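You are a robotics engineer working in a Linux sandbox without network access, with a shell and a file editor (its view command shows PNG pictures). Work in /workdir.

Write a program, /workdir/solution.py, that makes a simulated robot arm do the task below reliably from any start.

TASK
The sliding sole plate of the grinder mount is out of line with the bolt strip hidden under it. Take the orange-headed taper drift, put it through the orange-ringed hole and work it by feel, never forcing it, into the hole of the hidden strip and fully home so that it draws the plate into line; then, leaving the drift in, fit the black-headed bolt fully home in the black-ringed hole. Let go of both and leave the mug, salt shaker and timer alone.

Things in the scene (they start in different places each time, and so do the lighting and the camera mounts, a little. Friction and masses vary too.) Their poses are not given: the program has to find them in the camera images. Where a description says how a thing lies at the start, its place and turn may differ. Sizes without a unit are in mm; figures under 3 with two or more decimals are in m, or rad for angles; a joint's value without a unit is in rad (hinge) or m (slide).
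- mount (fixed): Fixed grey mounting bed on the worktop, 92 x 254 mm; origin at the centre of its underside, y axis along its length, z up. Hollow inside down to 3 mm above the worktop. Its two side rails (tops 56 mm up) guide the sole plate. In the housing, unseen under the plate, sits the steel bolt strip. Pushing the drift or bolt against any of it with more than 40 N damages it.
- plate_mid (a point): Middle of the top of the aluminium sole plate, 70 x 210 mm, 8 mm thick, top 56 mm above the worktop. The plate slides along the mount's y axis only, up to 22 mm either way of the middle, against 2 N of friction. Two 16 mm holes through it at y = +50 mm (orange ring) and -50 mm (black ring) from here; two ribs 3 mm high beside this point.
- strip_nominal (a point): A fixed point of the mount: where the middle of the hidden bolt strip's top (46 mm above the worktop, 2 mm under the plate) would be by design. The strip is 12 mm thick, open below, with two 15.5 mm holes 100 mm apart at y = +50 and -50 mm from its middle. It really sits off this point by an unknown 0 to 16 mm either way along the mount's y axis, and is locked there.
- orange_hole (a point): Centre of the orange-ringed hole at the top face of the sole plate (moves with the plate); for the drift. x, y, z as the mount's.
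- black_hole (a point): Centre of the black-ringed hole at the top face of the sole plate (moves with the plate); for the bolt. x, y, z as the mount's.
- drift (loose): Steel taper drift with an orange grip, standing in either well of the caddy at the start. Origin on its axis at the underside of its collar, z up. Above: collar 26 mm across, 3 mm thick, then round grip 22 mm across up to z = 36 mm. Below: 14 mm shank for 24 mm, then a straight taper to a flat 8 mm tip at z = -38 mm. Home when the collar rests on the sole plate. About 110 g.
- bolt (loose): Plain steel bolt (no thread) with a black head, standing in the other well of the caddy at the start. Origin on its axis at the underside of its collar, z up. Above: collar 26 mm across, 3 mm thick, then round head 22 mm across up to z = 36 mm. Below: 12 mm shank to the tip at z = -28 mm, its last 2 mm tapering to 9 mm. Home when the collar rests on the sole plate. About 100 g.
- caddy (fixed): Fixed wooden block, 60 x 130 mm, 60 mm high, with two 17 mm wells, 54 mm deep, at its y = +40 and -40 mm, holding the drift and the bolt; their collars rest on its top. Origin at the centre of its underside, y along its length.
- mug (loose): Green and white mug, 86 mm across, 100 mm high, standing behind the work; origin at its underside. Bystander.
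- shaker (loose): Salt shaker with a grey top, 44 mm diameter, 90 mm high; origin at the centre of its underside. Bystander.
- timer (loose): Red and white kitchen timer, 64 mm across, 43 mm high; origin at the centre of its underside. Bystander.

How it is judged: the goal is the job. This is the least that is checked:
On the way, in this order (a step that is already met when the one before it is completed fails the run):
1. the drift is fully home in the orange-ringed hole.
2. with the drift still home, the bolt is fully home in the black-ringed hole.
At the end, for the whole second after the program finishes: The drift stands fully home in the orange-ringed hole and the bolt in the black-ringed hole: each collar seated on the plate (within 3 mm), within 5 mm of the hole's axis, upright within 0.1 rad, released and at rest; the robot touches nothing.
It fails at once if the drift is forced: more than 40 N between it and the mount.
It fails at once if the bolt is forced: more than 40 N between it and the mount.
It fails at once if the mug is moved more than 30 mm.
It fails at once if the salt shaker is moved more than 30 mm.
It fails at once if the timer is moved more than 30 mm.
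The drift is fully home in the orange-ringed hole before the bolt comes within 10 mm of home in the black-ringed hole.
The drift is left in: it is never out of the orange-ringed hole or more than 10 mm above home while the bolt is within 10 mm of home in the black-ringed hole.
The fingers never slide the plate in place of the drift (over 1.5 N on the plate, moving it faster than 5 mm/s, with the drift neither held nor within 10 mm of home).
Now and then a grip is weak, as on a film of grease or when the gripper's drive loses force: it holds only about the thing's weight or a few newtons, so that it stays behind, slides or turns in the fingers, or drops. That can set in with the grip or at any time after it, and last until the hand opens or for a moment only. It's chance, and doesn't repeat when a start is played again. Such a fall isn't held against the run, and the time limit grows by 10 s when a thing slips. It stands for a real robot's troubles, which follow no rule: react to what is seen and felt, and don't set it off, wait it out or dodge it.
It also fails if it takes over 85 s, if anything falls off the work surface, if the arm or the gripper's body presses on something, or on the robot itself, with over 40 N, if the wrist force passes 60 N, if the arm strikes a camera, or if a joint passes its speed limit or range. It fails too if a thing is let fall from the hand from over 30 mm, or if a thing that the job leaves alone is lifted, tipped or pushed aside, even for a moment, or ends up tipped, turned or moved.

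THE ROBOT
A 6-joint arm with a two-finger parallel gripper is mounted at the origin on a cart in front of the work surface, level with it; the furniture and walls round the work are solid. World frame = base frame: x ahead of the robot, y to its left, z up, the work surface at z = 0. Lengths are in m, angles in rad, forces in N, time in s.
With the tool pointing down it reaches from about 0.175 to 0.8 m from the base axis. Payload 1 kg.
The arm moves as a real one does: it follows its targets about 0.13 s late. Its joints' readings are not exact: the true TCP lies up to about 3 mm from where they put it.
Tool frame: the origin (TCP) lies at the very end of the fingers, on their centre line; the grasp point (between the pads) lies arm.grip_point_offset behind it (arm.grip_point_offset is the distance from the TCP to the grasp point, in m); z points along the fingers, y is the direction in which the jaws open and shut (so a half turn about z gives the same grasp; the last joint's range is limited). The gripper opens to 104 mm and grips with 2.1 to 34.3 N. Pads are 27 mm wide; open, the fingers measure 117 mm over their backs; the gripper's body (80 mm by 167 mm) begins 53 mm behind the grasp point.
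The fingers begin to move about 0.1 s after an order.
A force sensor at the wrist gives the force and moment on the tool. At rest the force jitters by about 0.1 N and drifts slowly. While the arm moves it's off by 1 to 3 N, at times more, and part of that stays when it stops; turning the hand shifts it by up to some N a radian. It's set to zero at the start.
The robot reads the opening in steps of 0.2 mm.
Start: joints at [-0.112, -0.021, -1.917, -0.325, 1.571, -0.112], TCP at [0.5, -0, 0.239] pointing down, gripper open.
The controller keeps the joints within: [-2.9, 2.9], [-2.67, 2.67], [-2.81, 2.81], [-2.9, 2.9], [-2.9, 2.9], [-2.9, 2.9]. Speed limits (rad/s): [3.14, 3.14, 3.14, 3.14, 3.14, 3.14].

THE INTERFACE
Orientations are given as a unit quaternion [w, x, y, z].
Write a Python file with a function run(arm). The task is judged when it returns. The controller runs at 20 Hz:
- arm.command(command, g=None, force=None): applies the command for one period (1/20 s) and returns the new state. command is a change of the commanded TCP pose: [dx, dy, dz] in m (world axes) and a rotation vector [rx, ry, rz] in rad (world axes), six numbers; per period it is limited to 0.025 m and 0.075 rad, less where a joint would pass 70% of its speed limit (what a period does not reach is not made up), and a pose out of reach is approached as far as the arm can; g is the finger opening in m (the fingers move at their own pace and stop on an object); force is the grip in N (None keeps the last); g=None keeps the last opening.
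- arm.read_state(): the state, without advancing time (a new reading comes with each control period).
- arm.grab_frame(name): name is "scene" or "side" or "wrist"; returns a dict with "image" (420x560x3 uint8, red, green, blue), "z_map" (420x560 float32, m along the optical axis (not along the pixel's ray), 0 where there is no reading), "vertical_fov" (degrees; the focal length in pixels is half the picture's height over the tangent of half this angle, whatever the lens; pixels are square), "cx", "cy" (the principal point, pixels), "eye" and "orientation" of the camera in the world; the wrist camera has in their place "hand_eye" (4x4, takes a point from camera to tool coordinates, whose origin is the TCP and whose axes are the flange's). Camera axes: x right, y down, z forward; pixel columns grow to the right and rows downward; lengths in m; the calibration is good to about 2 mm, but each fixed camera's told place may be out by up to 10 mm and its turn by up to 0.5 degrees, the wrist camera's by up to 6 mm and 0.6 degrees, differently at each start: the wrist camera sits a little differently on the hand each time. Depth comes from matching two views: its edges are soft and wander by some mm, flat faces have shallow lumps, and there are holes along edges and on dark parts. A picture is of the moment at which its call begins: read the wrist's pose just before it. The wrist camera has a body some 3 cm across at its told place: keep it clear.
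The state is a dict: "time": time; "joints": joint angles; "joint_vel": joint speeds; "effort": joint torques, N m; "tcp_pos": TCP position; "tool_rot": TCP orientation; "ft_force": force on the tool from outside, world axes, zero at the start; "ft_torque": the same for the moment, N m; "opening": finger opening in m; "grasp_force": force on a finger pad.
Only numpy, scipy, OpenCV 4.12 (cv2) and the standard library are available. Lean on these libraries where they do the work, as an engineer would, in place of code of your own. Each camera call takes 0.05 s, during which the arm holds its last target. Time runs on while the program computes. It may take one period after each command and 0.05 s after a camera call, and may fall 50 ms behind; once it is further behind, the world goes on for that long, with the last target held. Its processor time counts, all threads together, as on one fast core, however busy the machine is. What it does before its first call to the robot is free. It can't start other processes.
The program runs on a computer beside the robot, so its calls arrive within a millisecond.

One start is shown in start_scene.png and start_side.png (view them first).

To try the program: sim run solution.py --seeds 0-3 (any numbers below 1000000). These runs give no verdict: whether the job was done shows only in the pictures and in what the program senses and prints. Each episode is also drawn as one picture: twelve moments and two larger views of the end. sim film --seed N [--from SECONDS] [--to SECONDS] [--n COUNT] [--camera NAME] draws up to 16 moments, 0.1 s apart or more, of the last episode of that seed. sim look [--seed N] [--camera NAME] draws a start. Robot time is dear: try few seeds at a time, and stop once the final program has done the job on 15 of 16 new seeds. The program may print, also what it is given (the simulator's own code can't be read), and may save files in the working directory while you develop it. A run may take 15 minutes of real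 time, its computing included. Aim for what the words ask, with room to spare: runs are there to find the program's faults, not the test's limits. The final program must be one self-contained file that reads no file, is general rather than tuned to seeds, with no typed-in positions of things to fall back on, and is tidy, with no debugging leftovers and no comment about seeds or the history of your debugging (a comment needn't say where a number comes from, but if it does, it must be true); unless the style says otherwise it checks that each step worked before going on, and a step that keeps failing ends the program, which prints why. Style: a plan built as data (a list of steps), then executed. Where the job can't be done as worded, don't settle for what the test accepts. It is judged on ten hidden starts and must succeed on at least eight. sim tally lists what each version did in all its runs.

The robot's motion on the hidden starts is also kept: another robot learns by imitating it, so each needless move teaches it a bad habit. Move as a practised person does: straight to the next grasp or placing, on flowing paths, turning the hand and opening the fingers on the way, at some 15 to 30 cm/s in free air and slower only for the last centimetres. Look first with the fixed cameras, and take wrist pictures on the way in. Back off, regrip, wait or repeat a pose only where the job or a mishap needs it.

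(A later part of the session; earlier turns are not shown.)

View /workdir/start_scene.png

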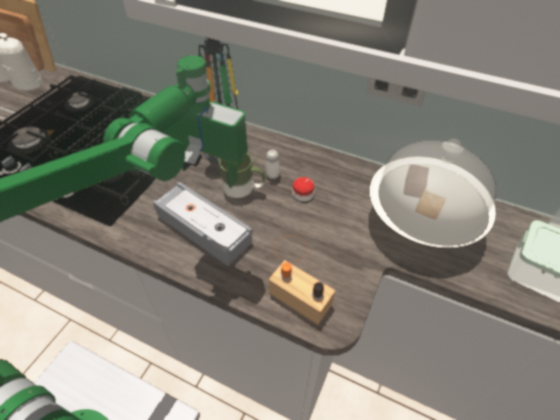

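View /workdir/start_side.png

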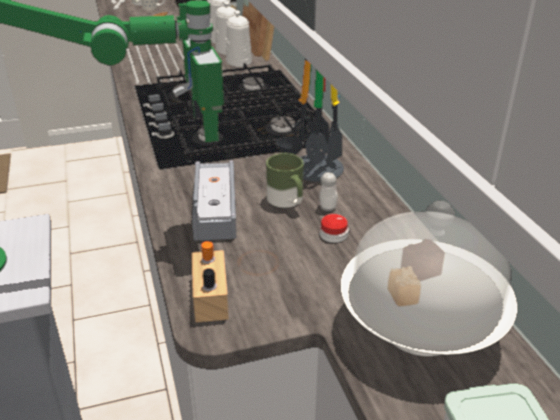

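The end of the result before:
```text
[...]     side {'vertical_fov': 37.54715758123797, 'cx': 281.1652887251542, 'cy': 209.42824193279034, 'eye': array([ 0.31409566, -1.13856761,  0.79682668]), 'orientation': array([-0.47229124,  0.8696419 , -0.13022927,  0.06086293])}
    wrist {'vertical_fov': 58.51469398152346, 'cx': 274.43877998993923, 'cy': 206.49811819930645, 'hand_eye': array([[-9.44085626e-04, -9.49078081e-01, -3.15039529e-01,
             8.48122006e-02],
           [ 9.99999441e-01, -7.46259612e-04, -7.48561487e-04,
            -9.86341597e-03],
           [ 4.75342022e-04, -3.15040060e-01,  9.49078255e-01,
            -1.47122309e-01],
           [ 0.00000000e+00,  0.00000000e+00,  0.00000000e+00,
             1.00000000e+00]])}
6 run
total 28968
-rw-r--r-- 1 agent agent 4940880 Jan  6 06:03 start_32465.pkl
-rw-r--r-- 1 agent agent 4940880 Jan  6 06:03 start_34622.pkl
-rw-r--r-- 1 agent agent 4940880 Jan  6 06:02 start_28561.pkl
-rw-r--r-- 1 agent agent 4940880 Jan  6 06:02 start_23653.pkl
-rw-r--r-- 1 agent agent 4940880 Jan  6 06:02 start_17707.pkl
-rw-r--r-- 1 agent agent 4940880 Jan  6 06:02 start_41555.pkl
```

```bash
cd /workdir; i=0; for n in 23653 41555 17707 28561 34622 32465; do mv data/start_$n.pkl data/s$i.pkl; i=$((i+1)); done; ls data
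cat > v.py <<'E'
import pickle,cv2,numpy as np
from scipy.spatial.transform import Rotation as R
def rot(q): return R.from_quat([q[1],q[2],q[3],q[0]]).as_matrix()
def pose(f,s):
    if 'eye' in f: return rot(f['orientation']),f['eye']
    Rt=rot(s['tool_rot']);H=f['hand_eye']
    return Rt@H[:3,:3], s['tcp_pos']+Rt@H[:3,3]
def cloud(f,s):
    Rc,t=pose(f,s);F=210/np.tan(np.radians(f['vertical_fov'])/2)
    v,u=np.mgrid[:420,:560];z=f['z_map']
    P=np.dstack([(u-f['cx'])/F*z,(v-f['cy'])/F*z,z])@Rc.T+t
    P[z==0]=np.nan
    return P
def hmap(P):
    h=cv2.applyColorMap(np.clip((np.nan_to_num(P[...,2],nan=-1)+.02)/.14*255,0,255).astype(np.uint8),cv2.COLORMAP_TURBO)
    h[np.isnan(P[...,2])]=0
    return h
if __name__=='__main__':
    D=[pickle.load(open(f'data/s{i}.pkl','rb')) for i in range(6)]
    im=[d['wrist']['image'][...,::-1] for d in D]
    cv2.imwrite('m.png',np.vstack([np.hstack(im[0:3]),np.hstack(im[3:6])]))
    d=D[2]
    cv2.imwrite('m2.png',np.vstack([np.hstack([d[n]['image'][...,::-1] for n in('scene','side','wrist')]),np.hstack([hmap(cloud(d[n],d['state'])) for n in('scene','side','wrist')])]))
E
python3 v.py
```

View /workdir/m.png

View /workdir/m2.png

```text
s0.pkl
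s1.pkl
s2.pkl
s3.pkl
s4.pkl
s5.pkl
```

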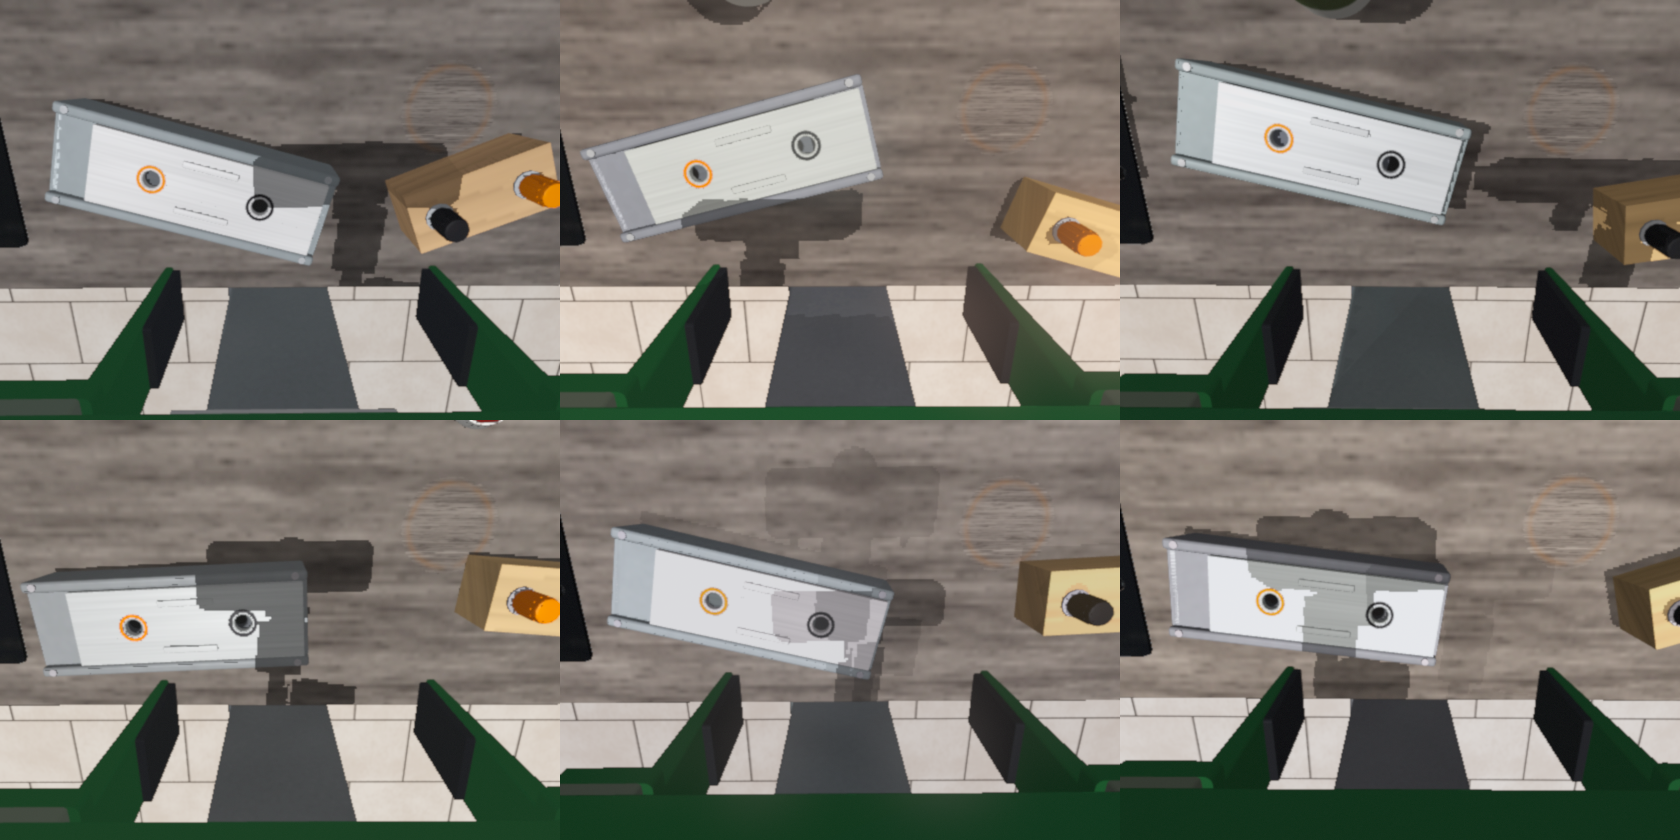

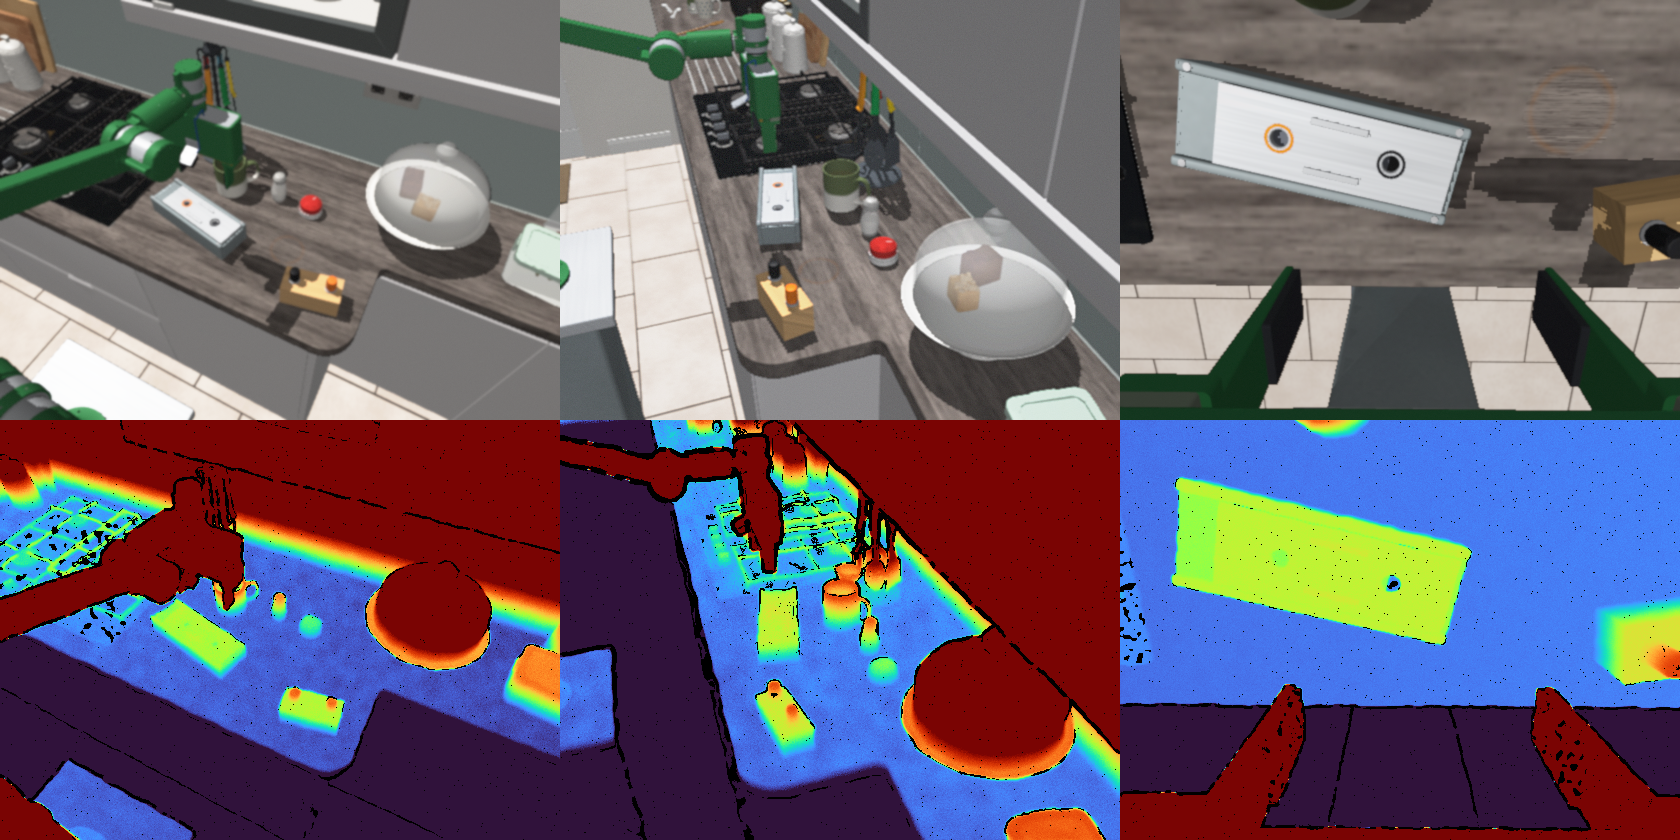

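```bash
cd /workdir; cat > a.py <<'E'
from v import *
np.set_printoptions(precision=4,suppress=True)
D=[pickle.load(open(f'data/s{i}.pkl','rb')) for i in range(6)]
rows=[]
for d in D:
    for n in('scene','side','wrist'):
        P=cloud(d[n],d['state'])
        Q=P[::3,::3].reshape(-1,3);Q=Q[(abs(Q[:,2])<.02)&(Q[:,0]>.42)&(Q[:,0]<.7)&(Q[:,1]>-.35)&(Q[:,1]<.2)]
        A=np.c_[Q[:,:2]-[.5,0],np.ones(len(Q))];k=np.ones(len(Q),bool)
        for t in(.008,.004,.003,.003):
            c=np.linalg.lstsq(A[k],Q[k,2],rcond=None)[0];r=Q[:,2]-A@c;k=abs(r)<t
        h=P[...,2]-((P[...,:2]-[.5,0])@c[:2]+c[2])
        m=((h>.04)&(h<.068)).astype(np.uint8)
        m=cv2.morphologyEx(m,cv2.MORPH_CLOSE,np.ones((3,3)));m=cv2.morphologyEx(m,cv2.MORPH_OPEN,np.ones((5,5)))
        N,L,S,_=cv2.connectedComponentsWithStats(m)
        print(n,c,round(r[k].std(),5))
        for i in range(1,N):
            if S[i,4]<300: continue
            k=(L==i)&np.isfinite(h)
            (x,y),(a,b),an=cv2.minAreaRect((P[k][:,:2]*1000).astype(np.float32))
            if 40<min(a,b)<120: print('    %.1f %.1f  %.0f x %.0f  %.1f  h %.1f'%(x,y,a,b,an,1000*np.median(h[k])),np.median(d[n]['image'][k],0))
    im=d['wrist']['image'][...,::-1]
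    rows.append(cv2.resize(np.hstack([im[245:400,120:200],im[245:400,405:485]]),None,fx=3.4,fy=3.4,interpolation=cv2.INTER_CUBIC))
cv2.imwrite('m.png',np.vstack([np.hstack(rows[:3]),np.hstack(rows[3:])]))
E
python3 a.py; for s in $(seq 6 21); do sim look --seed $s --camera wrist >/dev/null; done; python3 -c "
import cv2,numpy as np
im=[cv2.imread(f'pics/look_{i}.png')[20:300,:420] for i in range(8,24)]
cv2.imwrite('m2.png',np.vstack([np.hstack(im[i:i+4]) for i in range(0,16,4)]))"
```

View /workdir/m.png

View /workdir/m2.png

```text
scene [-0.007   0.0082  0.0065] 0.0014
    943.8 769.3  98 x 529  10.2  h 53.5 [102. 111. 108.]
    491.9 86.2  265 x 99  74.3  h 54.5 [220. 214. 212.]
    482.5 -175.1  74 x 131  21.3  h 58.9 [228. 185. 140.]
side [-0.0085  0.0052 -0.0021] 0.00154
    487.3 77.2  309 x 93  73.6  h 54.4 [217.  212.5 215. ]
    686.3 27.3  41 x 84  54.3  h 54.2 [71. 78. 61.]
    481.9 -162.3  74 x 157  22.7  h 58.6 [203. 160. 123.]
wrist [-0.0012  0.0073  0.0039] 0.00083
    488.7 87.3  262 x 99  74.8  h 55.5 [206. 201. 203.]
    479.3 -183.9  73 x 143  22.3  h 59.7 [198. 165. 125.]
scene [ 0.0011  0.0052 -0.0043] 0.00139
    941.6 753.2  90 x 581  6.3  h 54.1 [112. 117. 110.]
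    524.0 101.6  107 x 259  14.1  h 55.1 [210. 207. 194.]
    453.2 -241.7  135 x 72  72.9  h 59.6 [247. 216. 146.]
side [ 0.0007 -0.0003 -0.0056] 0.00149
    523.5 97.4  102 x 270  13.7  h 54.1 [208. 206. 199.]
    449.7 -239.9  151 x 64  72.7  h 59.8 [241. 210. 143.]
wrist [-0.0013  0.0012  0.0034] 0.00081
    511.0 104.2  95 x 262  14.5  h 55.6 [209. 209. 203.]
    443.6 -227.5  108 x 66  73.8  h 59.7 [228. 192. 136.]
scene [ 0.0019  0.0076 -0.0042] 0.00139
    531.3 91.4  259 x 99  76.3  h 55.4 [226. 224. 225.]
    463.6 -252.3  75 x 134  9.8  h 59.6 [183.  147.5 108.5]
side [0.0068 0.0042 0.0008] 0.00156
    538.6 93.2  269 x 89  76.6  h 55.3 [228. 229. 233.]
    689.0 56.1  47 x 83  82.4  h 53.5 [81. 86. 70.]
    472.5 -250.6  68 x 147  9.3  h 58.8 [158.5 126.   99. ]
wrist [ 0.0015 -0.0063  0.0008] 0.00082
    527.4 79.9  261 x 97  76.5  h 55.7 [207. 208. 210.]
    447.9 -232.2  70 x 60  10.3  h 59.6 [127. 102.  71.]
scene [ 0.0012 -0.0042 -0.0052] 0.00143
    942.4 755.4  113 x 569  10.1  h 53.7 [ 99. 107. 105.]
    478.5 112.8  103 x 258  3.1  h 55.2 [168. 171. 173.]
    503.1 -240.2  135 x 74  84.7  h 59.3 [243. 215. 157.]
side [ 0.003  -0.0067 -0.0114] 0.00149
    484.0 117.1  99 x 277  2.0  h 54.0 [163. 164. 168.]
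    508.0 -233.9  158 x 66  84.5  h 58.9 [239. 209. 152.]
wrist [-0.0021  0.0033  0.0038] 0.00083
    497.4 -219.1  79 x 66  85.4  h 59.7 [224. 195. 145.]
    473.2 110.6  99 x 263  2.7  h 55.6 [165. 168. 171.]
scene [-0.0044 -0.0009  0.0034] 0.00142
    934.9 745.8  102 x 597  10.6  h 53.9 [101. 106. 102.]
    931.0 -652.5  44 x 159  0.3  h 55.0 [101. 107. 103.]
    482.1 94.9  264 x 100  77.5  h 54.9 [194. 195. 196.]
    493.9 -241.9  73 x 132  3.0  h 58.9 [244. 215. 154.]
side [-0.003   0.0069  0.0016] 0.00155
    484.9 90.6  271 x 92  76.4  h 53.1 [183. 187. 192.]
    493.9 -243.3  68 x 154  4.0  h 58.1 [238. 202. 146.]
wrist [-0.0023  0.0011 -0.0027] 0.00083
    487.7 91.7  262 x 99  76.7  h 55.5 [182. 185. 190.]
    493.6 -217.5  69 x 77  4.1  h 59.6 [217. 192. 143.]
scene [-0.0018 -0.004  -0.0003] 0.00148
    910.9 756.8  108 x 549  2.5  h 54.0 [88. 93. 89.]
    490.0 96.7  262 x 102  83.4  h 55.0 [176. 174. 178.]
    502.6 -281.9  72 x 131  19.5  h 59.6 [247. 222. 159.]
side [0.0056 0.0037 0.0065] 0.00151
    484.9 96.8  272 x 91  83.2  h 55.8 [169. 166. 172.]
    686.7 37.5  41 x 82  62.6  h 53.8 [69.5 73.  57. ]
    495.6 -275.3  75 x 150  19.4  h 59.2 [239. 204. 147.]
wrist [ 0.0016 -0.0022 -0.0014] 0.00082
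    490.0 94.1  261 x 100  82.8  h 55.7 [175. 176. 179.]
```

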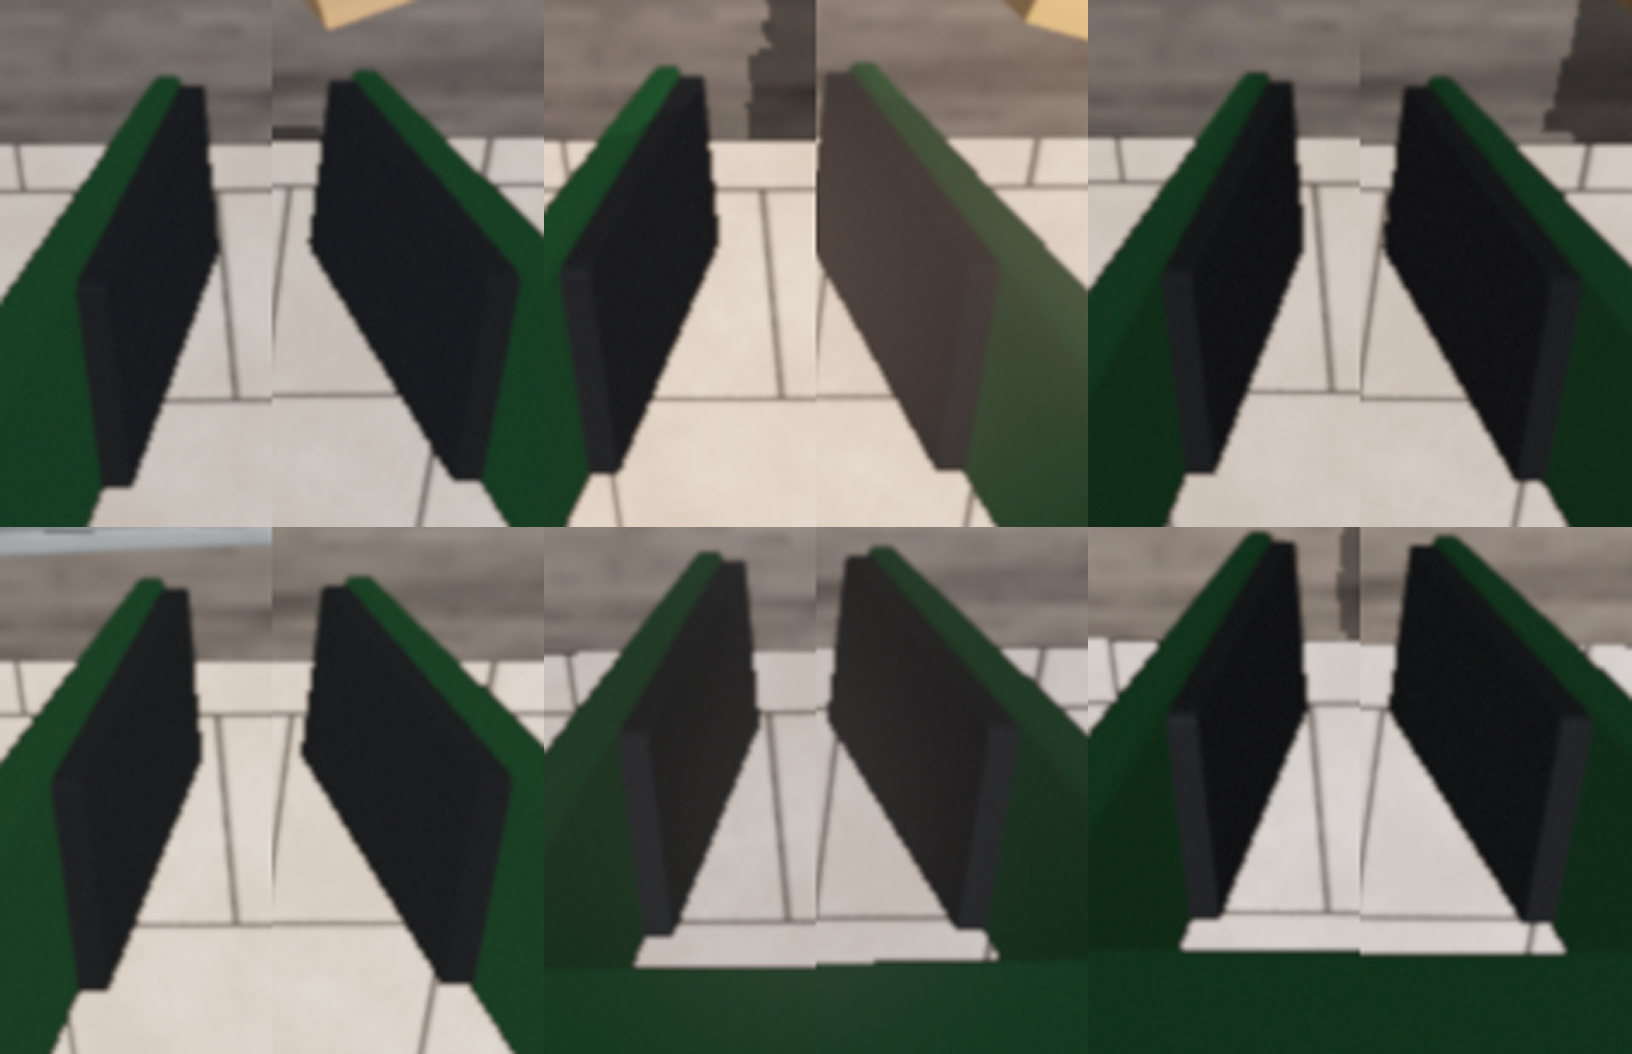

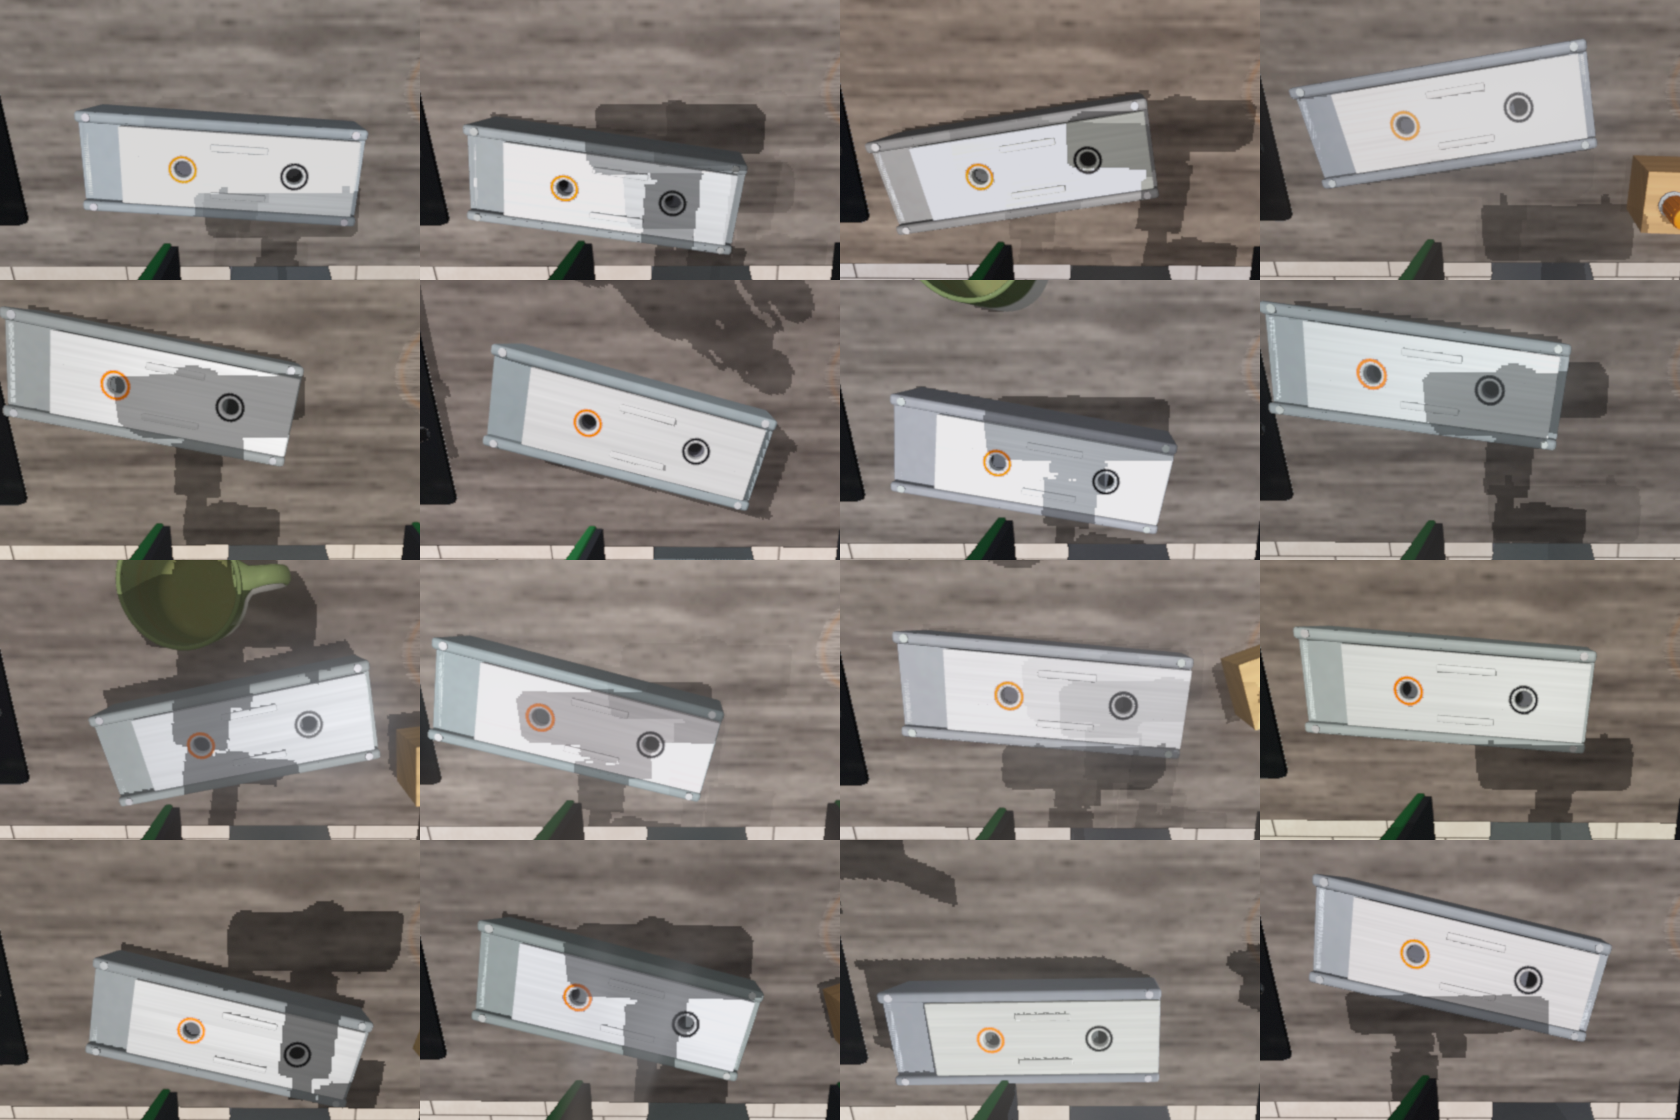

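```bash
cd /workdir; cat > b.py <<'E'
from v import *
from scipy.ndimage import map_coordinates
from scipy.optimize import least_squares
np.set_printoptions(precision=2,suppress=True,linewidth=150)
D=[pickle.load(open(f'data/s{i}.pkl','rb')) for i in range(6)]
# rough corner clicks in the zoomed montage: A,B,C left then right
C=[[(204,87),(219,248),(133,486),(329,82),(310,245),(453,479)],
[(703,77),(719,240),(619,471),(825,73),(812,236),(937,468)],
[(1293,83),(1303,248),(1214,473),(1405,88),(1384,250),(1516,480)],
[(188,589),(202,757),(108,988),(322,587),(302,753),(441,982)],
[(744,561),(759,718),(676,935),(847,556),(828,714),(955,928)],
[(1295,543),(1309,705),(1221,918),(1411,546),(1391,708),(1523,920)]]
for i,d in enumerate(D):
    f=d['wrist'];g=cv2.GaussianBlur(f['image'].astype(np.float32).mean(2),(0,0),.7);F=210/np.tan(np.radians(f['vertical_fov'])/2)
    c=(np.array(C[i],float)-[544*(i%3),527*(i//3)]+.5)/3.4-.5+[0,245];c[:3,0]+=120;c[3:,0]+=405-80
    P=cloud(f,d['state'])
    Q=P[::3,::3].reshape(-1,3);Q=Q[(abs(Q[:,2])<.02)&(Q[:,0]>.42)&(Q[:,0]<.7)&(Q[:,1]>-.35)&(Q[:,1]<.2)]
    A=np.c_[Q[:,:2]-[.5,0],np.ones(len(Q))];k=np.ones(len(Q),bool)
    for t in(.008,.004,.003,.003):
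        p=np.linalg.lstsq(A[k],Q[k,2],rcond=None)[0];r=Q[:,2]-A@p;k=abs(r)<t
    Rt=rot(d['state']['tool_rot']);H=f['hand_eye']
    fix=R.from_rotvec(np.cross([-p[0],-p[1],1],[0,0,1])).as_matrix()
    Rc=Rt.T@fix@Rt@H[:3,:3]
    rays=np.c_[(c-[f['cx'],f['cy']])/F,np.ones(6)]@Rc.T
    out=[]
    for j in range(3):
        a,b=rays[j],rays[j+3];a=a/np.hypot(a[0],a[2]);b=b/np.hypot(b[0],b[2])
        rho=d['state']['opening']/(b[1]-a[1]);out+=list(1000*(H[:3,3]+rho*(a+b)/2))+[1000*rho*(a-b)[0]]
    print(np.array(out),'table',round(1000*(p[2]+p[0]*.085),2))
    res=P[...,2]-((P[...,:2]-[.5,0])@p[:2]+p[2])
    D[i]=cv2.applyColorMap(np.clip(cv2.blur(np.nan_to_num(res),(5,5))/.003*127+128,0,255).astype(np.uint8),cv2.COLORMAP_TURBO)
cv2.imwrite('m.png',np.vstack([np.hstack(D[:3]),np.hstack(D[3:])]))
E
python3 b.py
```

View /workdir/m.png

```text
[  8.68   2.34  -3.04  -0.18 -14.84   2.52  -3.5    0.09 -15.23   2.62 -43.43  -0.06] table 3.78
[  9.54  -4.47  -1.98  -0.34 -13.54  -4.09  -3.37  -0.31 -14.2   -4.12 -42.66  -0.11] table 3.28
[  6.87  -0.37  -0.7    0.34 -16.92  -0.68  -1.78  -0.06 -16.85  -0.52 -41.38   0.17] table 0.94
[ 12.41   0.15  -3.51  -0.02 -11.32   0.16  -4.19  -0.21 -11.56   0.15 -43.79  -0.2 ] table 3.58
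[ 13.26  -0.27   3.3   -0.48 -10.17  -0.13   3.3   -0.34 -11.48   0.12 -36.24  -0.43] table -2.88
[ 15.49   0.75   1.25   0.32  -8.01   0.82   0.9    0.27  -8.51   0.73 -38.68   0.07] table -1.31
```

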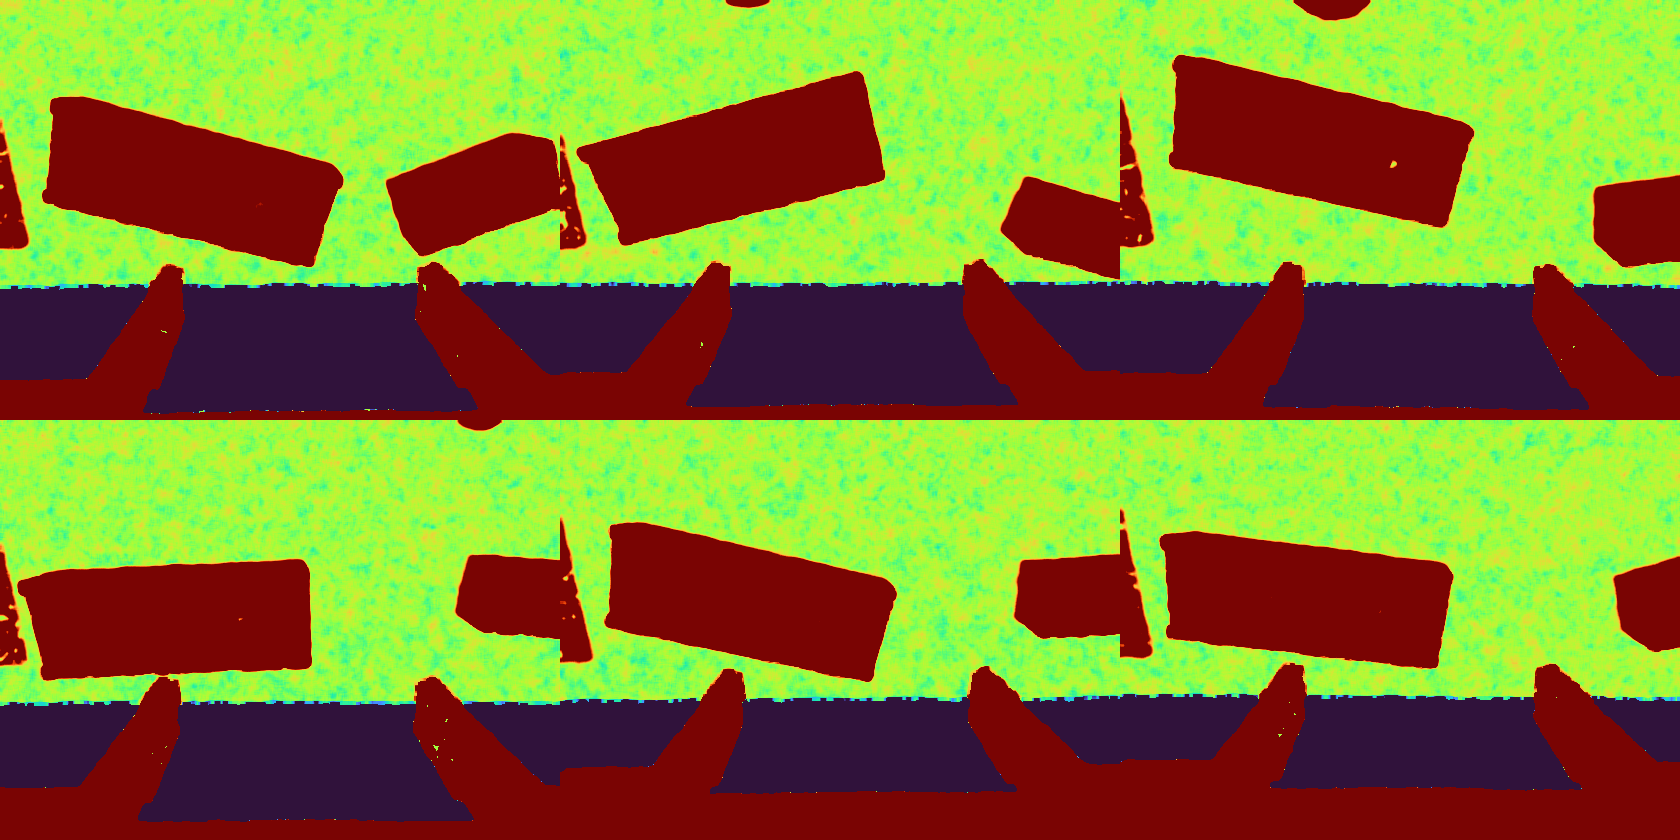

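```bash
cd /workdir; cat > core.py <<'E'
"""Draw the grinder mount's sole plate into line with the taper drift, then fit the bolt."""
from dataclasses import dataclass
from typing import Callable, NamedTuple, Optional

import cv2
import numpy as np
from scipy.ndimage import map_coordinates
from scipy.optimize import least_squares
from scipy.spatial.transform import Rotation

cv2.setNumThreads(1)

MM = 1e-3
PERIOD = 0.05
UP = np.array([0.0, 0.0, 1.0])

PLATE_TOP = 56 * MM
CADDY_TOP = 60 * MM
HOLE_PITCH = 100 * MM
WELL_PITCH = 80 * MM
HEAD_TOP = 36 * MM
PAD_HALF_WIDTH = 11.8 * MM
PAD_LENGTH = 40 * MM


class StepFailed(Exception):
    """A step's check did not pass."""


def unit(v):
    return v / max(np.linalg.norm(v), 1e-12)


def limited(v, size):
    return v * min(1.0, size / max(np.linalg.norm(v), 1e-12))


def flat(v):
    return v * [1.0, 1.0, 0.0]


def at_height(point, z):
    return flat(point) + z * UP


def from_quat(q):
    return Rotation.from_quat(np.roll(q, -1))


def hand_down(forward):
    """Hand pointing down, with its camera on the side `forward`."""
    x = unit(flat(forward))
    return Rotation.from_matrix(np.column_stack([x, np.cross(x, UP), -UP]))


class View:
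    """A colour and depth picture with the pose of its camera."""

    def __init__(self, frame, rot, eye):
        self.image, self.depth = frame["image"], frame["z_map"]
        self.focal = self.depth.shape[0] / 2 / np.tan(np.radians(frame["vertical_fov"]) / 2)
        self.centre = np.array([frame["cx"], frame["cy"]])
        self.rot, self.eye = rot.as_matrix(), np.asarray(eye)

    def project(self, points):
        local = (points - self.eye) @ self.rot
        return local[..., :2] / local[..., 2:] * self.focal + self.centre

    def cloud(self, stride=1):
        """World point of every stride-th pixel, NaN where there is no depth."""
        z = self.depth[::stride, ::stride]
        z = np.where(z > 0, z, np.nan)
        v, u = np.indices(z.shape) * stride
        local = np.dstack([(u - self.centre[0]) / self.focal * z, (v - self.centre[1]) / self.focal * z, z])
        return local @ self.rot.T + self.eye

    def top_down(self, middle, half, cell):
        """The level plane round `middle` seen from above: rows along x, columns along y."""
        n = 2 * round(half / cell) + 1
        corners = np.float32([[0, 0], [n - 1, 0], [n - 1, n - 1], [0, n - 1]])
        world = middle + np.c_[(corners[:, ::-1] - n // 2) * cell, np.zeros(4)]
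        warp = cv2.getPerspectiveTransform(np.float32(self.project(world)), corners)
        return cv2.warpPerspective(self.image, warp, (n, n), borderMode=cv2.BORDER_REPLICATE)


def fit_worktop(view):
    """Coefficients of z = a x + b y + c for the worktop as this view sees it."""
    points = view.cloud(6).reshape(-1, 3)
    points = points[(abs(points[:, 2]) < 25 * MM) & (np.hypot(points[:, 0], points[:, 1]) < 0.8)]
    terms = np.c_[points[:, :2], np.ones(len(points))]
    return least_squares(lambda c: terms @ c - points[:, 2], [0, 0, np.median(points[:, 2])],
                         jac=lambda c: terms.copy(), loss="cauchy", f_scale=1.5 * MM).x


def levelled_cloud(view):
    cloud, (a, b, c) = view.cloud(), fit_worktop(view)
    cloud[..., 2] -= a * cloud[..., 0] + b * cloud[..., 1] + c
    return cloud


def find_block(cloud, top, width, length):
    """Middle and long direction of the level face of this height and size, or None."""
    mask = np.uint8((abs(cloud[..., 2] - top + 3 * MM) < 10 * MM) & (np.hypot(cloud[..., 0], cloud[..., 1]) < 0.8))
    solid = cv2.morphologyEx(cv2.morphologyEx(mask, cv2.MORPH_CLOSE, np.ones((3, 3))), cv2.MORPH_OPEN, np.ones((5, 5)))
    count, labels, stats, _ = cv2.connectedComponentsWithStats(solid)
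    best, least = None, 60 * MM
    for label in range(1, count):
        if stats[label, cv2.CC_STAT_AREA] < 300:
            continue
        corners = cv2.boxPoints(cv2.minAreaRect(np.float32(cloud[(labels == label) & (mask > 0)][:, :2])))
        short, long = sorted([corners[1] - corners[0], corners[2] - corners[1]], key=np.linalg.norm)
        misfit = abs(np.linalg.norm(short) - width) + abs(np.linalg.norm(long) - length)
        if misfit < least:
            best, least = (np.append(corners.mean(0), top), np.append(unit(long), 0.0)), misfit
    return best


def find_heads(view, cloud):
    """Origins of the drift and of the bolt standing in the caddy, or None."""
    caddy = find_block(cloud, CADDY_TOP, 60 * MM, 130 * MM)
    if caddy is None:
        return None
    heads = []
    for side in (1, -1):
        well = caddy[0] + side * WELL_PITCH / 2 * caddy[1]
        offset = cloud - well
        on_head = (np.hypot(offset[..., 0], offset[..., 1]) < 28 * MM) & (abs(offset[..., 2] - HEAD_TOP) < 13 * MM)
        if on_head.sum() < 10:
            return None
        red, _, blue = np.median(view.image[on_head], axis=0)
        heads.append((blue - red, at_height(np.median(cloud[on_head], axis=0), CADDY_TOP)))
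    heads.sort(key=lambda head: head[0])
    return [head[1] for head in heads] if heads[1][0] - heads[0][0] > 30 else None


def find_ring(view, near, within, cell=0.5 * MM):
    """Centre of the best painted ring on the plate near a point, and whether it is orange; or None."""
    n = round(15.5 * MM / cell)
    radius = np.hypot(*np.mgrid[-n:n + 1, -n:n + 1]) * cell
    paint = np.float32(np.exp(-0.5 * ((radius - 11.75 * MM) / MM) ** 2))
    picture = np.float32(view.top_down(near, within + n * cell, cell))
    # Both paints are dark in blue; the logarithm evens out shadows.
    score = cv2.matchTemplate(np.log(picture[..., 2] + 10), -paint, cv2.TM_CCOEFF_NORMED,
                              mask=np.float32((radius > 8.8 * MM) & (radius < 15.5 * MM)))
    score = np.where(abs(score) <= 1, score, 0)
    _, best, _, (col, row) = cv2.minMaxLoc(score[1:-1, 1:-1])
    if best < 0.5:
        return None
    row, col = row + 1, col + 1
    peak = [index + (low - high) / (2 * (low - 2 * mid + high)) for index, (low, mid, high)
            in ((row, score[row - 1:row + 2, col]), (col, score[row, col - 1:col + 2]))]
    red, _, blue = picture[row:row + 2 * n + 1, col:col + 2 * n + 1][paint > 0.8].mean(0)
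    return near + np.append((np.array(peak) - len(score) // 2) * cell, 0.0), red > 1.25 * blue, best, red/blue


def calibrate_wrist(frame, state):
    """Pose of the wrist camera on the hand: its tilt from the worktop, its place from the pads' outlines."""
    hand = from_quat(state["tool_rot"])
    rot, eye = Rotation.from_matrix(frame["hand_eye"][:3, :3]), frame["hand_eye"][:3, 3]
    view = View(frame, hand * rot, state["tcp_pos"] + hand.apply(eye))
    a, b, c = fit_worktop(view)
    rot = hand.inv() * Rotation.from_rotvec([-b, a, 0]) * hand * rot
    eye = eye - hand.inv().apply(UP) * (a * view.eye[0] + b * view.eye[1] + c)

    # Points on the tip edge and the far edge of each pad's face, with the picture direction out of the pad.
    view = View(frame, rot, eye)
    points, normals = [], []
    for y in np.array([-0.5, 0.5]) * state["opening"]:
        corners = np.array([[PAD_HALF_WIDTH, y, 0], [-PAD_HALF_WIDTH, y, 0], [-PAD_HALF_WIDTH, y, -PAD_LENGTH]])
        for start, end in zip(corners, corners[1:]):
            du, dv = unit(view.project(end) - view.project(start))
            points += list(np.linspace(start, end, 20)[2:-2])
            normals += [np.sign(y) * np.array([-dv, du])] * 16
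    points, normals = np.array(points), np.array(normals)
    grey = cv2.GaussianBlur(np.float32(view.image).mean(2), (0, 0), 1.0)

    def contrast(pixels):
        outer, inner = (map_coordinates(grey, np.moveaxis(pixels + s * normals, -1, 0)[::-1], order=1) for s in (1, -1))
        return np.maximum(outer - inner, 0)

    shifts = np.mgrid[-9:9:0.75, -9:9:0.75, -3:4:1.5].reshape(3, -1).T * MM
    shift = shifts[np.sqrt(contrast(view.project(points - shifts[:, None]))).sum(1).argmax()]
    pixels, across = view.project(points - shift), np.linspace(-4, 4, 33)
    weight = contrast(pixels + across[:, None, None] * normals) ** 4 + 1e-9
    edges = pixels + (across @ weight / weight.sum(0))[:, None] * normals

    def misfit(p):
        trial = View(frame, Rotation.from_rotvec(p[3] * UP) * rot, eye + p[:3])
        return np.append(((trial.project(points) - edges) * normals).sum(1), p[3] / 0.01)

    fit = least_squares(misfit, np.append(shift, 0.0), loss="soft_l1", f_scale=0.5)
    print('calib', fit.x*1000, np.median(abs(fit.fun)), (eye+fit.x[:3]-frame["hand_eye"][:3, 3])*1000)
    if np.median(abs(fit.fun)) > 1.0:
        raise StepFailed("the wrist camera cannot make out the finger pads")
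    return Rotation.from_rotvec(fit.x[3] * UP) * rot, eye + fit.x[:3]
E
cat > c.py <<'E'
from core import *
import pickle,time
np.set_printoptions(precision=4,suppress=True,linewidth=150)
for i in range(6):
    d=pickle.load(open(f'data/s{i}.pkl','rb'));s=d['state'];print('---',i)
    for n in('side','scene'):
        t=time.process_time()
        v=View(d[n],from_quat(d[n]['orientation']),d[n]['eye']);c=levelled_cloud(v)
        m=find_block(c,PLATE_TOP,.092,.254)
        print(n,m,find_heads(v,c),round(time.process_time()-t,3))
    t=time.process_time()
    r,e=calibrate_wrist(d['wrist'],s);h=from_quat(s['tool_rot']);print(time.process_time()-t)
    v=View(d['wrist'],h*r,s['tcp_pos']+h.apply(e))
    t=time.process_time()
    rs=[find_ring(v,m[0]+k*.05*m[1],.04) for k in(1,-1)]
    print(rs,np.linalg.norm(rs[0][0]-rs[1][0]),time.process_time()-t,fit_worktop(v))
    m=find_block(levelled_cloud(v),PLATE_TOP,.092,.254);print(m,((rs[0][0]+rs[1][0])/2-m[0])@m[1])
    if i==2:
        p=v.top_down(rs[0][0],.02,.00025)[...,2];r=np.hypot(*np.mgrid[-80:81,-80:81])/4
        print([(x,int(p[abs(r-x)<.25].mean())) for x in np.arange(6,17,.5).tolist()])
E
OMP_NUM_THREADS=1 OPENBLAS_NUM_THREADS=1 python3 c.py
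```

```text
--- 0
side (array([0.4881, 0.0782, 0.056 ]), array([0.2831, 0.9591, 0.    ])) [array([ 0.4949, -0.2168,  0.06  ]), array([ 0.4646, -0.1438,  0.06  ])] 0.076
scene (array([0.4911, 0.0867, 0.056 ]), array([0.2697, 0.963 , 0.    ])) [array([ 0.4893, -0.2157,  0.06  ]), array([ 0.4602, -0.1427,  0.06  ])] 0.064
calib [ 3.5458 -2.2793 -0.762   1.5612] 0.10101777347993103 [ 3.5704 -2.2752  3.085 ]
0.057431518999999986
[(array([0.5049, 0.1208, 0.056 ]), np.True_, 0.9327203035354614, np.float32(2.8697662)), (array([0.4781, 0.0244, 0.056 ]), np.False_, 0.7125780582427979, np.float32(0.97489846))] 0.10008180327729024 0.028370384999999998 [-0.     -0.      0.0008]
(array([0.494 , 0.0867, 0.056 ]), array([0.2686, 0.9633, 0.    ])) -0.01426026663564079
--- 1
side (array([0.5243, 0.0876, 0.056 ]), array([ 0.2466, -0.9691,  0.    ])) [array([ 0.4587, -0.2165,  0.06  ]), array([ 0.4367, -0.2913,  0.06  ])] 0.054
scene (array([0.5234, 0.1013, 0.056 ]), array([ 0.256 , -0.9667,  0.    ])) [array([ 0.456 , -0.2042,  0.06  ]), array([ 0.4347, -0.2822,  0.06  ])] 0.051
calib [ 2.7004  4.6864 -0.9692  3.3652] 0.13569828827482078 [2.7213 4.6899 2.3058]
0.05832761800000008
[(array([0.534 , 0.0305, 0.056 ]), np.False_, 0.9376658201217651, np.float32(1.0286455)), (array([0.5092, 0.1274, 0.056 ]), np.True_, 0.914556086063385, np.float32(3.9258864))] 0.10006428894366841 0.02481272499999987 [-0.    -0.     0.001]
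(array([0.5156, 0.0976, 0.056 ]), array([ 0.2479, -0.9688,  0.    ])) 0.01953434087965003
--- 2
side (array([0.5372, 0.0874, 0.056 ]), array([0.2251, 0.9743, 0.    ])) [array([ 0.477 , -0.2992,  0.06  ]), array([ 0.4624, -0.2217,  0.06  ])] 0.059
scene (array([0.5306, 0.0913, 0.056 ]), array([0.2337, 0.9723, 0.    ])) [array([ 0.4611, -0.2965,  0.06  ]), array([ 0.4484, -0.2177,  0.06  ])] 0.051
calib [ 5.2184  0.4772 -0.0706 -1.4145] 0.13229728490828277 [5.2241 0.4782 0.8182]
0.05515213600000002
[(array([0.5411, 0.1127, 0.056 ]), np.True_, 0.9120003581047058, np.float32(2.6920176)), (array([0.5181, 0.0153, 0.056 ]), np.False_, 0.9278660416603088, np.float32(0.9744838))] 0.10006842597662277 0.023178720999999847 [0. 0. 0.]
(array([0.5321, 0.0801, 0.056 ]), array([0.2304, 0.9731, 0.    ])) -0.016246109474133706
[(6.0, 88), (6.5, 94), (7.0, 106), (7.5, 126), (8.0, 152), (8.5, 176), (9.0, 190), (9.5, 187), (10.0, 164), (10.5, 126), (11.0, 87), (11.5, 70), (12.0, 88), (12.5, 129), (13.0, 171), (13.5, 200), (14.0, 217), (14.5, 223), (15.0, 225), (15.5, 226), (16.0, 226), (16.5, 226)]
--- 3
side (array([0.4844, 0.1086, 0.056 ]), array([ 0.0426, -0.9991,  0.    ])) [array([ 0.5071, -0.2075,  0.06  ]), array([ 0.5018, -0.2852,  0.06  ])] 0.051
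scene (array([0.4773, 0.1119, 0.056 ]), array([ 0.0604, -0.9982,  0.    ])) [array([ 0.4959, -0.2032,  0.06  ]), array([ 0.4913, -0.2817,  0.06  ])] 0.053
calib [-0.1227 -0.0598  0.2032  0.7571] 0.10330471352814598 [-0.0996 -0.0559  3.8169]
0.04889945799999995
[(array([0.4794, 0.0384, 0.056 ]), np.False_, 0.7258362174034119, np.float32(0.98352635)), (array([0.4747, 0.1383, 0.056 ]), np.True_, 0.8850067257881165, np.float32(3.744406))] 0.09993905270217808 0.021817081999999877 [-0.     -0.     -0.0002]
(array([0.4748, 0.1087, 0.056 ]), array([ 0.0496, -0.9988,  0.    ])) 0.020397730309826105
--- 4
side (array([0.4836, 0.0853, 0.056 ]), array([0.2305, 0.9731, 0.    ])) [array([ 0.4937, -0.2943,  0.06  ]), array([ 0.4899, -0.2161,  0.06  ])] 0.06
scene (array([0.4801, 0.0903, 0.056 ]), array([0.2195, 0.9756, 0.    ])) [array([ 0.487, -0.283,  0.06 ]), array([ 0.4837, -0.2054,  0.06  ])] 0.052
calib [-0.5703  0.7687 -0.7388  5.9438] 0.10477563028033599 [-0.5887  0.7657 -3.6142]
0.05094058899999987
[(array([0.498 , 0.1204, 0.056 ]), np.True_, 0.9413349032402039, np.float32(2.6691823)), (array([0.4747, 0.023 , 0.056 ]), np.False_, 0.8630794882774353, np.float32(0.98047906))] 0.10011705575136415 0.026462666999999884 [-0.     -0.      0.0007]
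(array([0.4894, 0.0903, 0.056 ]), array([0.2348, 0.972 , 0.    ])) -0.018755965392341985
--- 5
side (array([0.4837, 0.0923, 0.056 ]), array([0.1096, 0.994 , 0.    ])) [array([ 0.5052, -0.3265,  0.06  ]), array([ 0.4782, -0.2511,  0.06  ])] 0.059
scene (array([0.4885, 0.0947, 0.056 ]), array([0.1119, 0.9937, 0.    ])) [array([ 0.5072, -0.3186,  0.06  ]), array([ 0.4822, -0.2451,  0.06  ])] 0.053
calib [-3.326  -0.9684  0.0783 -3.9927] 0.08553628845844692 [-3.3344 -0.9698 -1.2402]
0.052794726999999764
[(array([0.4927, 0.125 , 0.056 ]), np.True_, 0.9115273356437683, np.float32(2.7515101)), (array([0.4807, 0.0258, 0.056 ]), np.False_, 0.7642990946769714, np.float32(0.9821491))] 0.09996373155738988 0.026097629000000122 [ 0.      0.     -0.0001]
(array([0.4872, 0.0956, 0.056 ]), array([0.121 , 0.9927, 0.    ])) -0.02012360601836357
```

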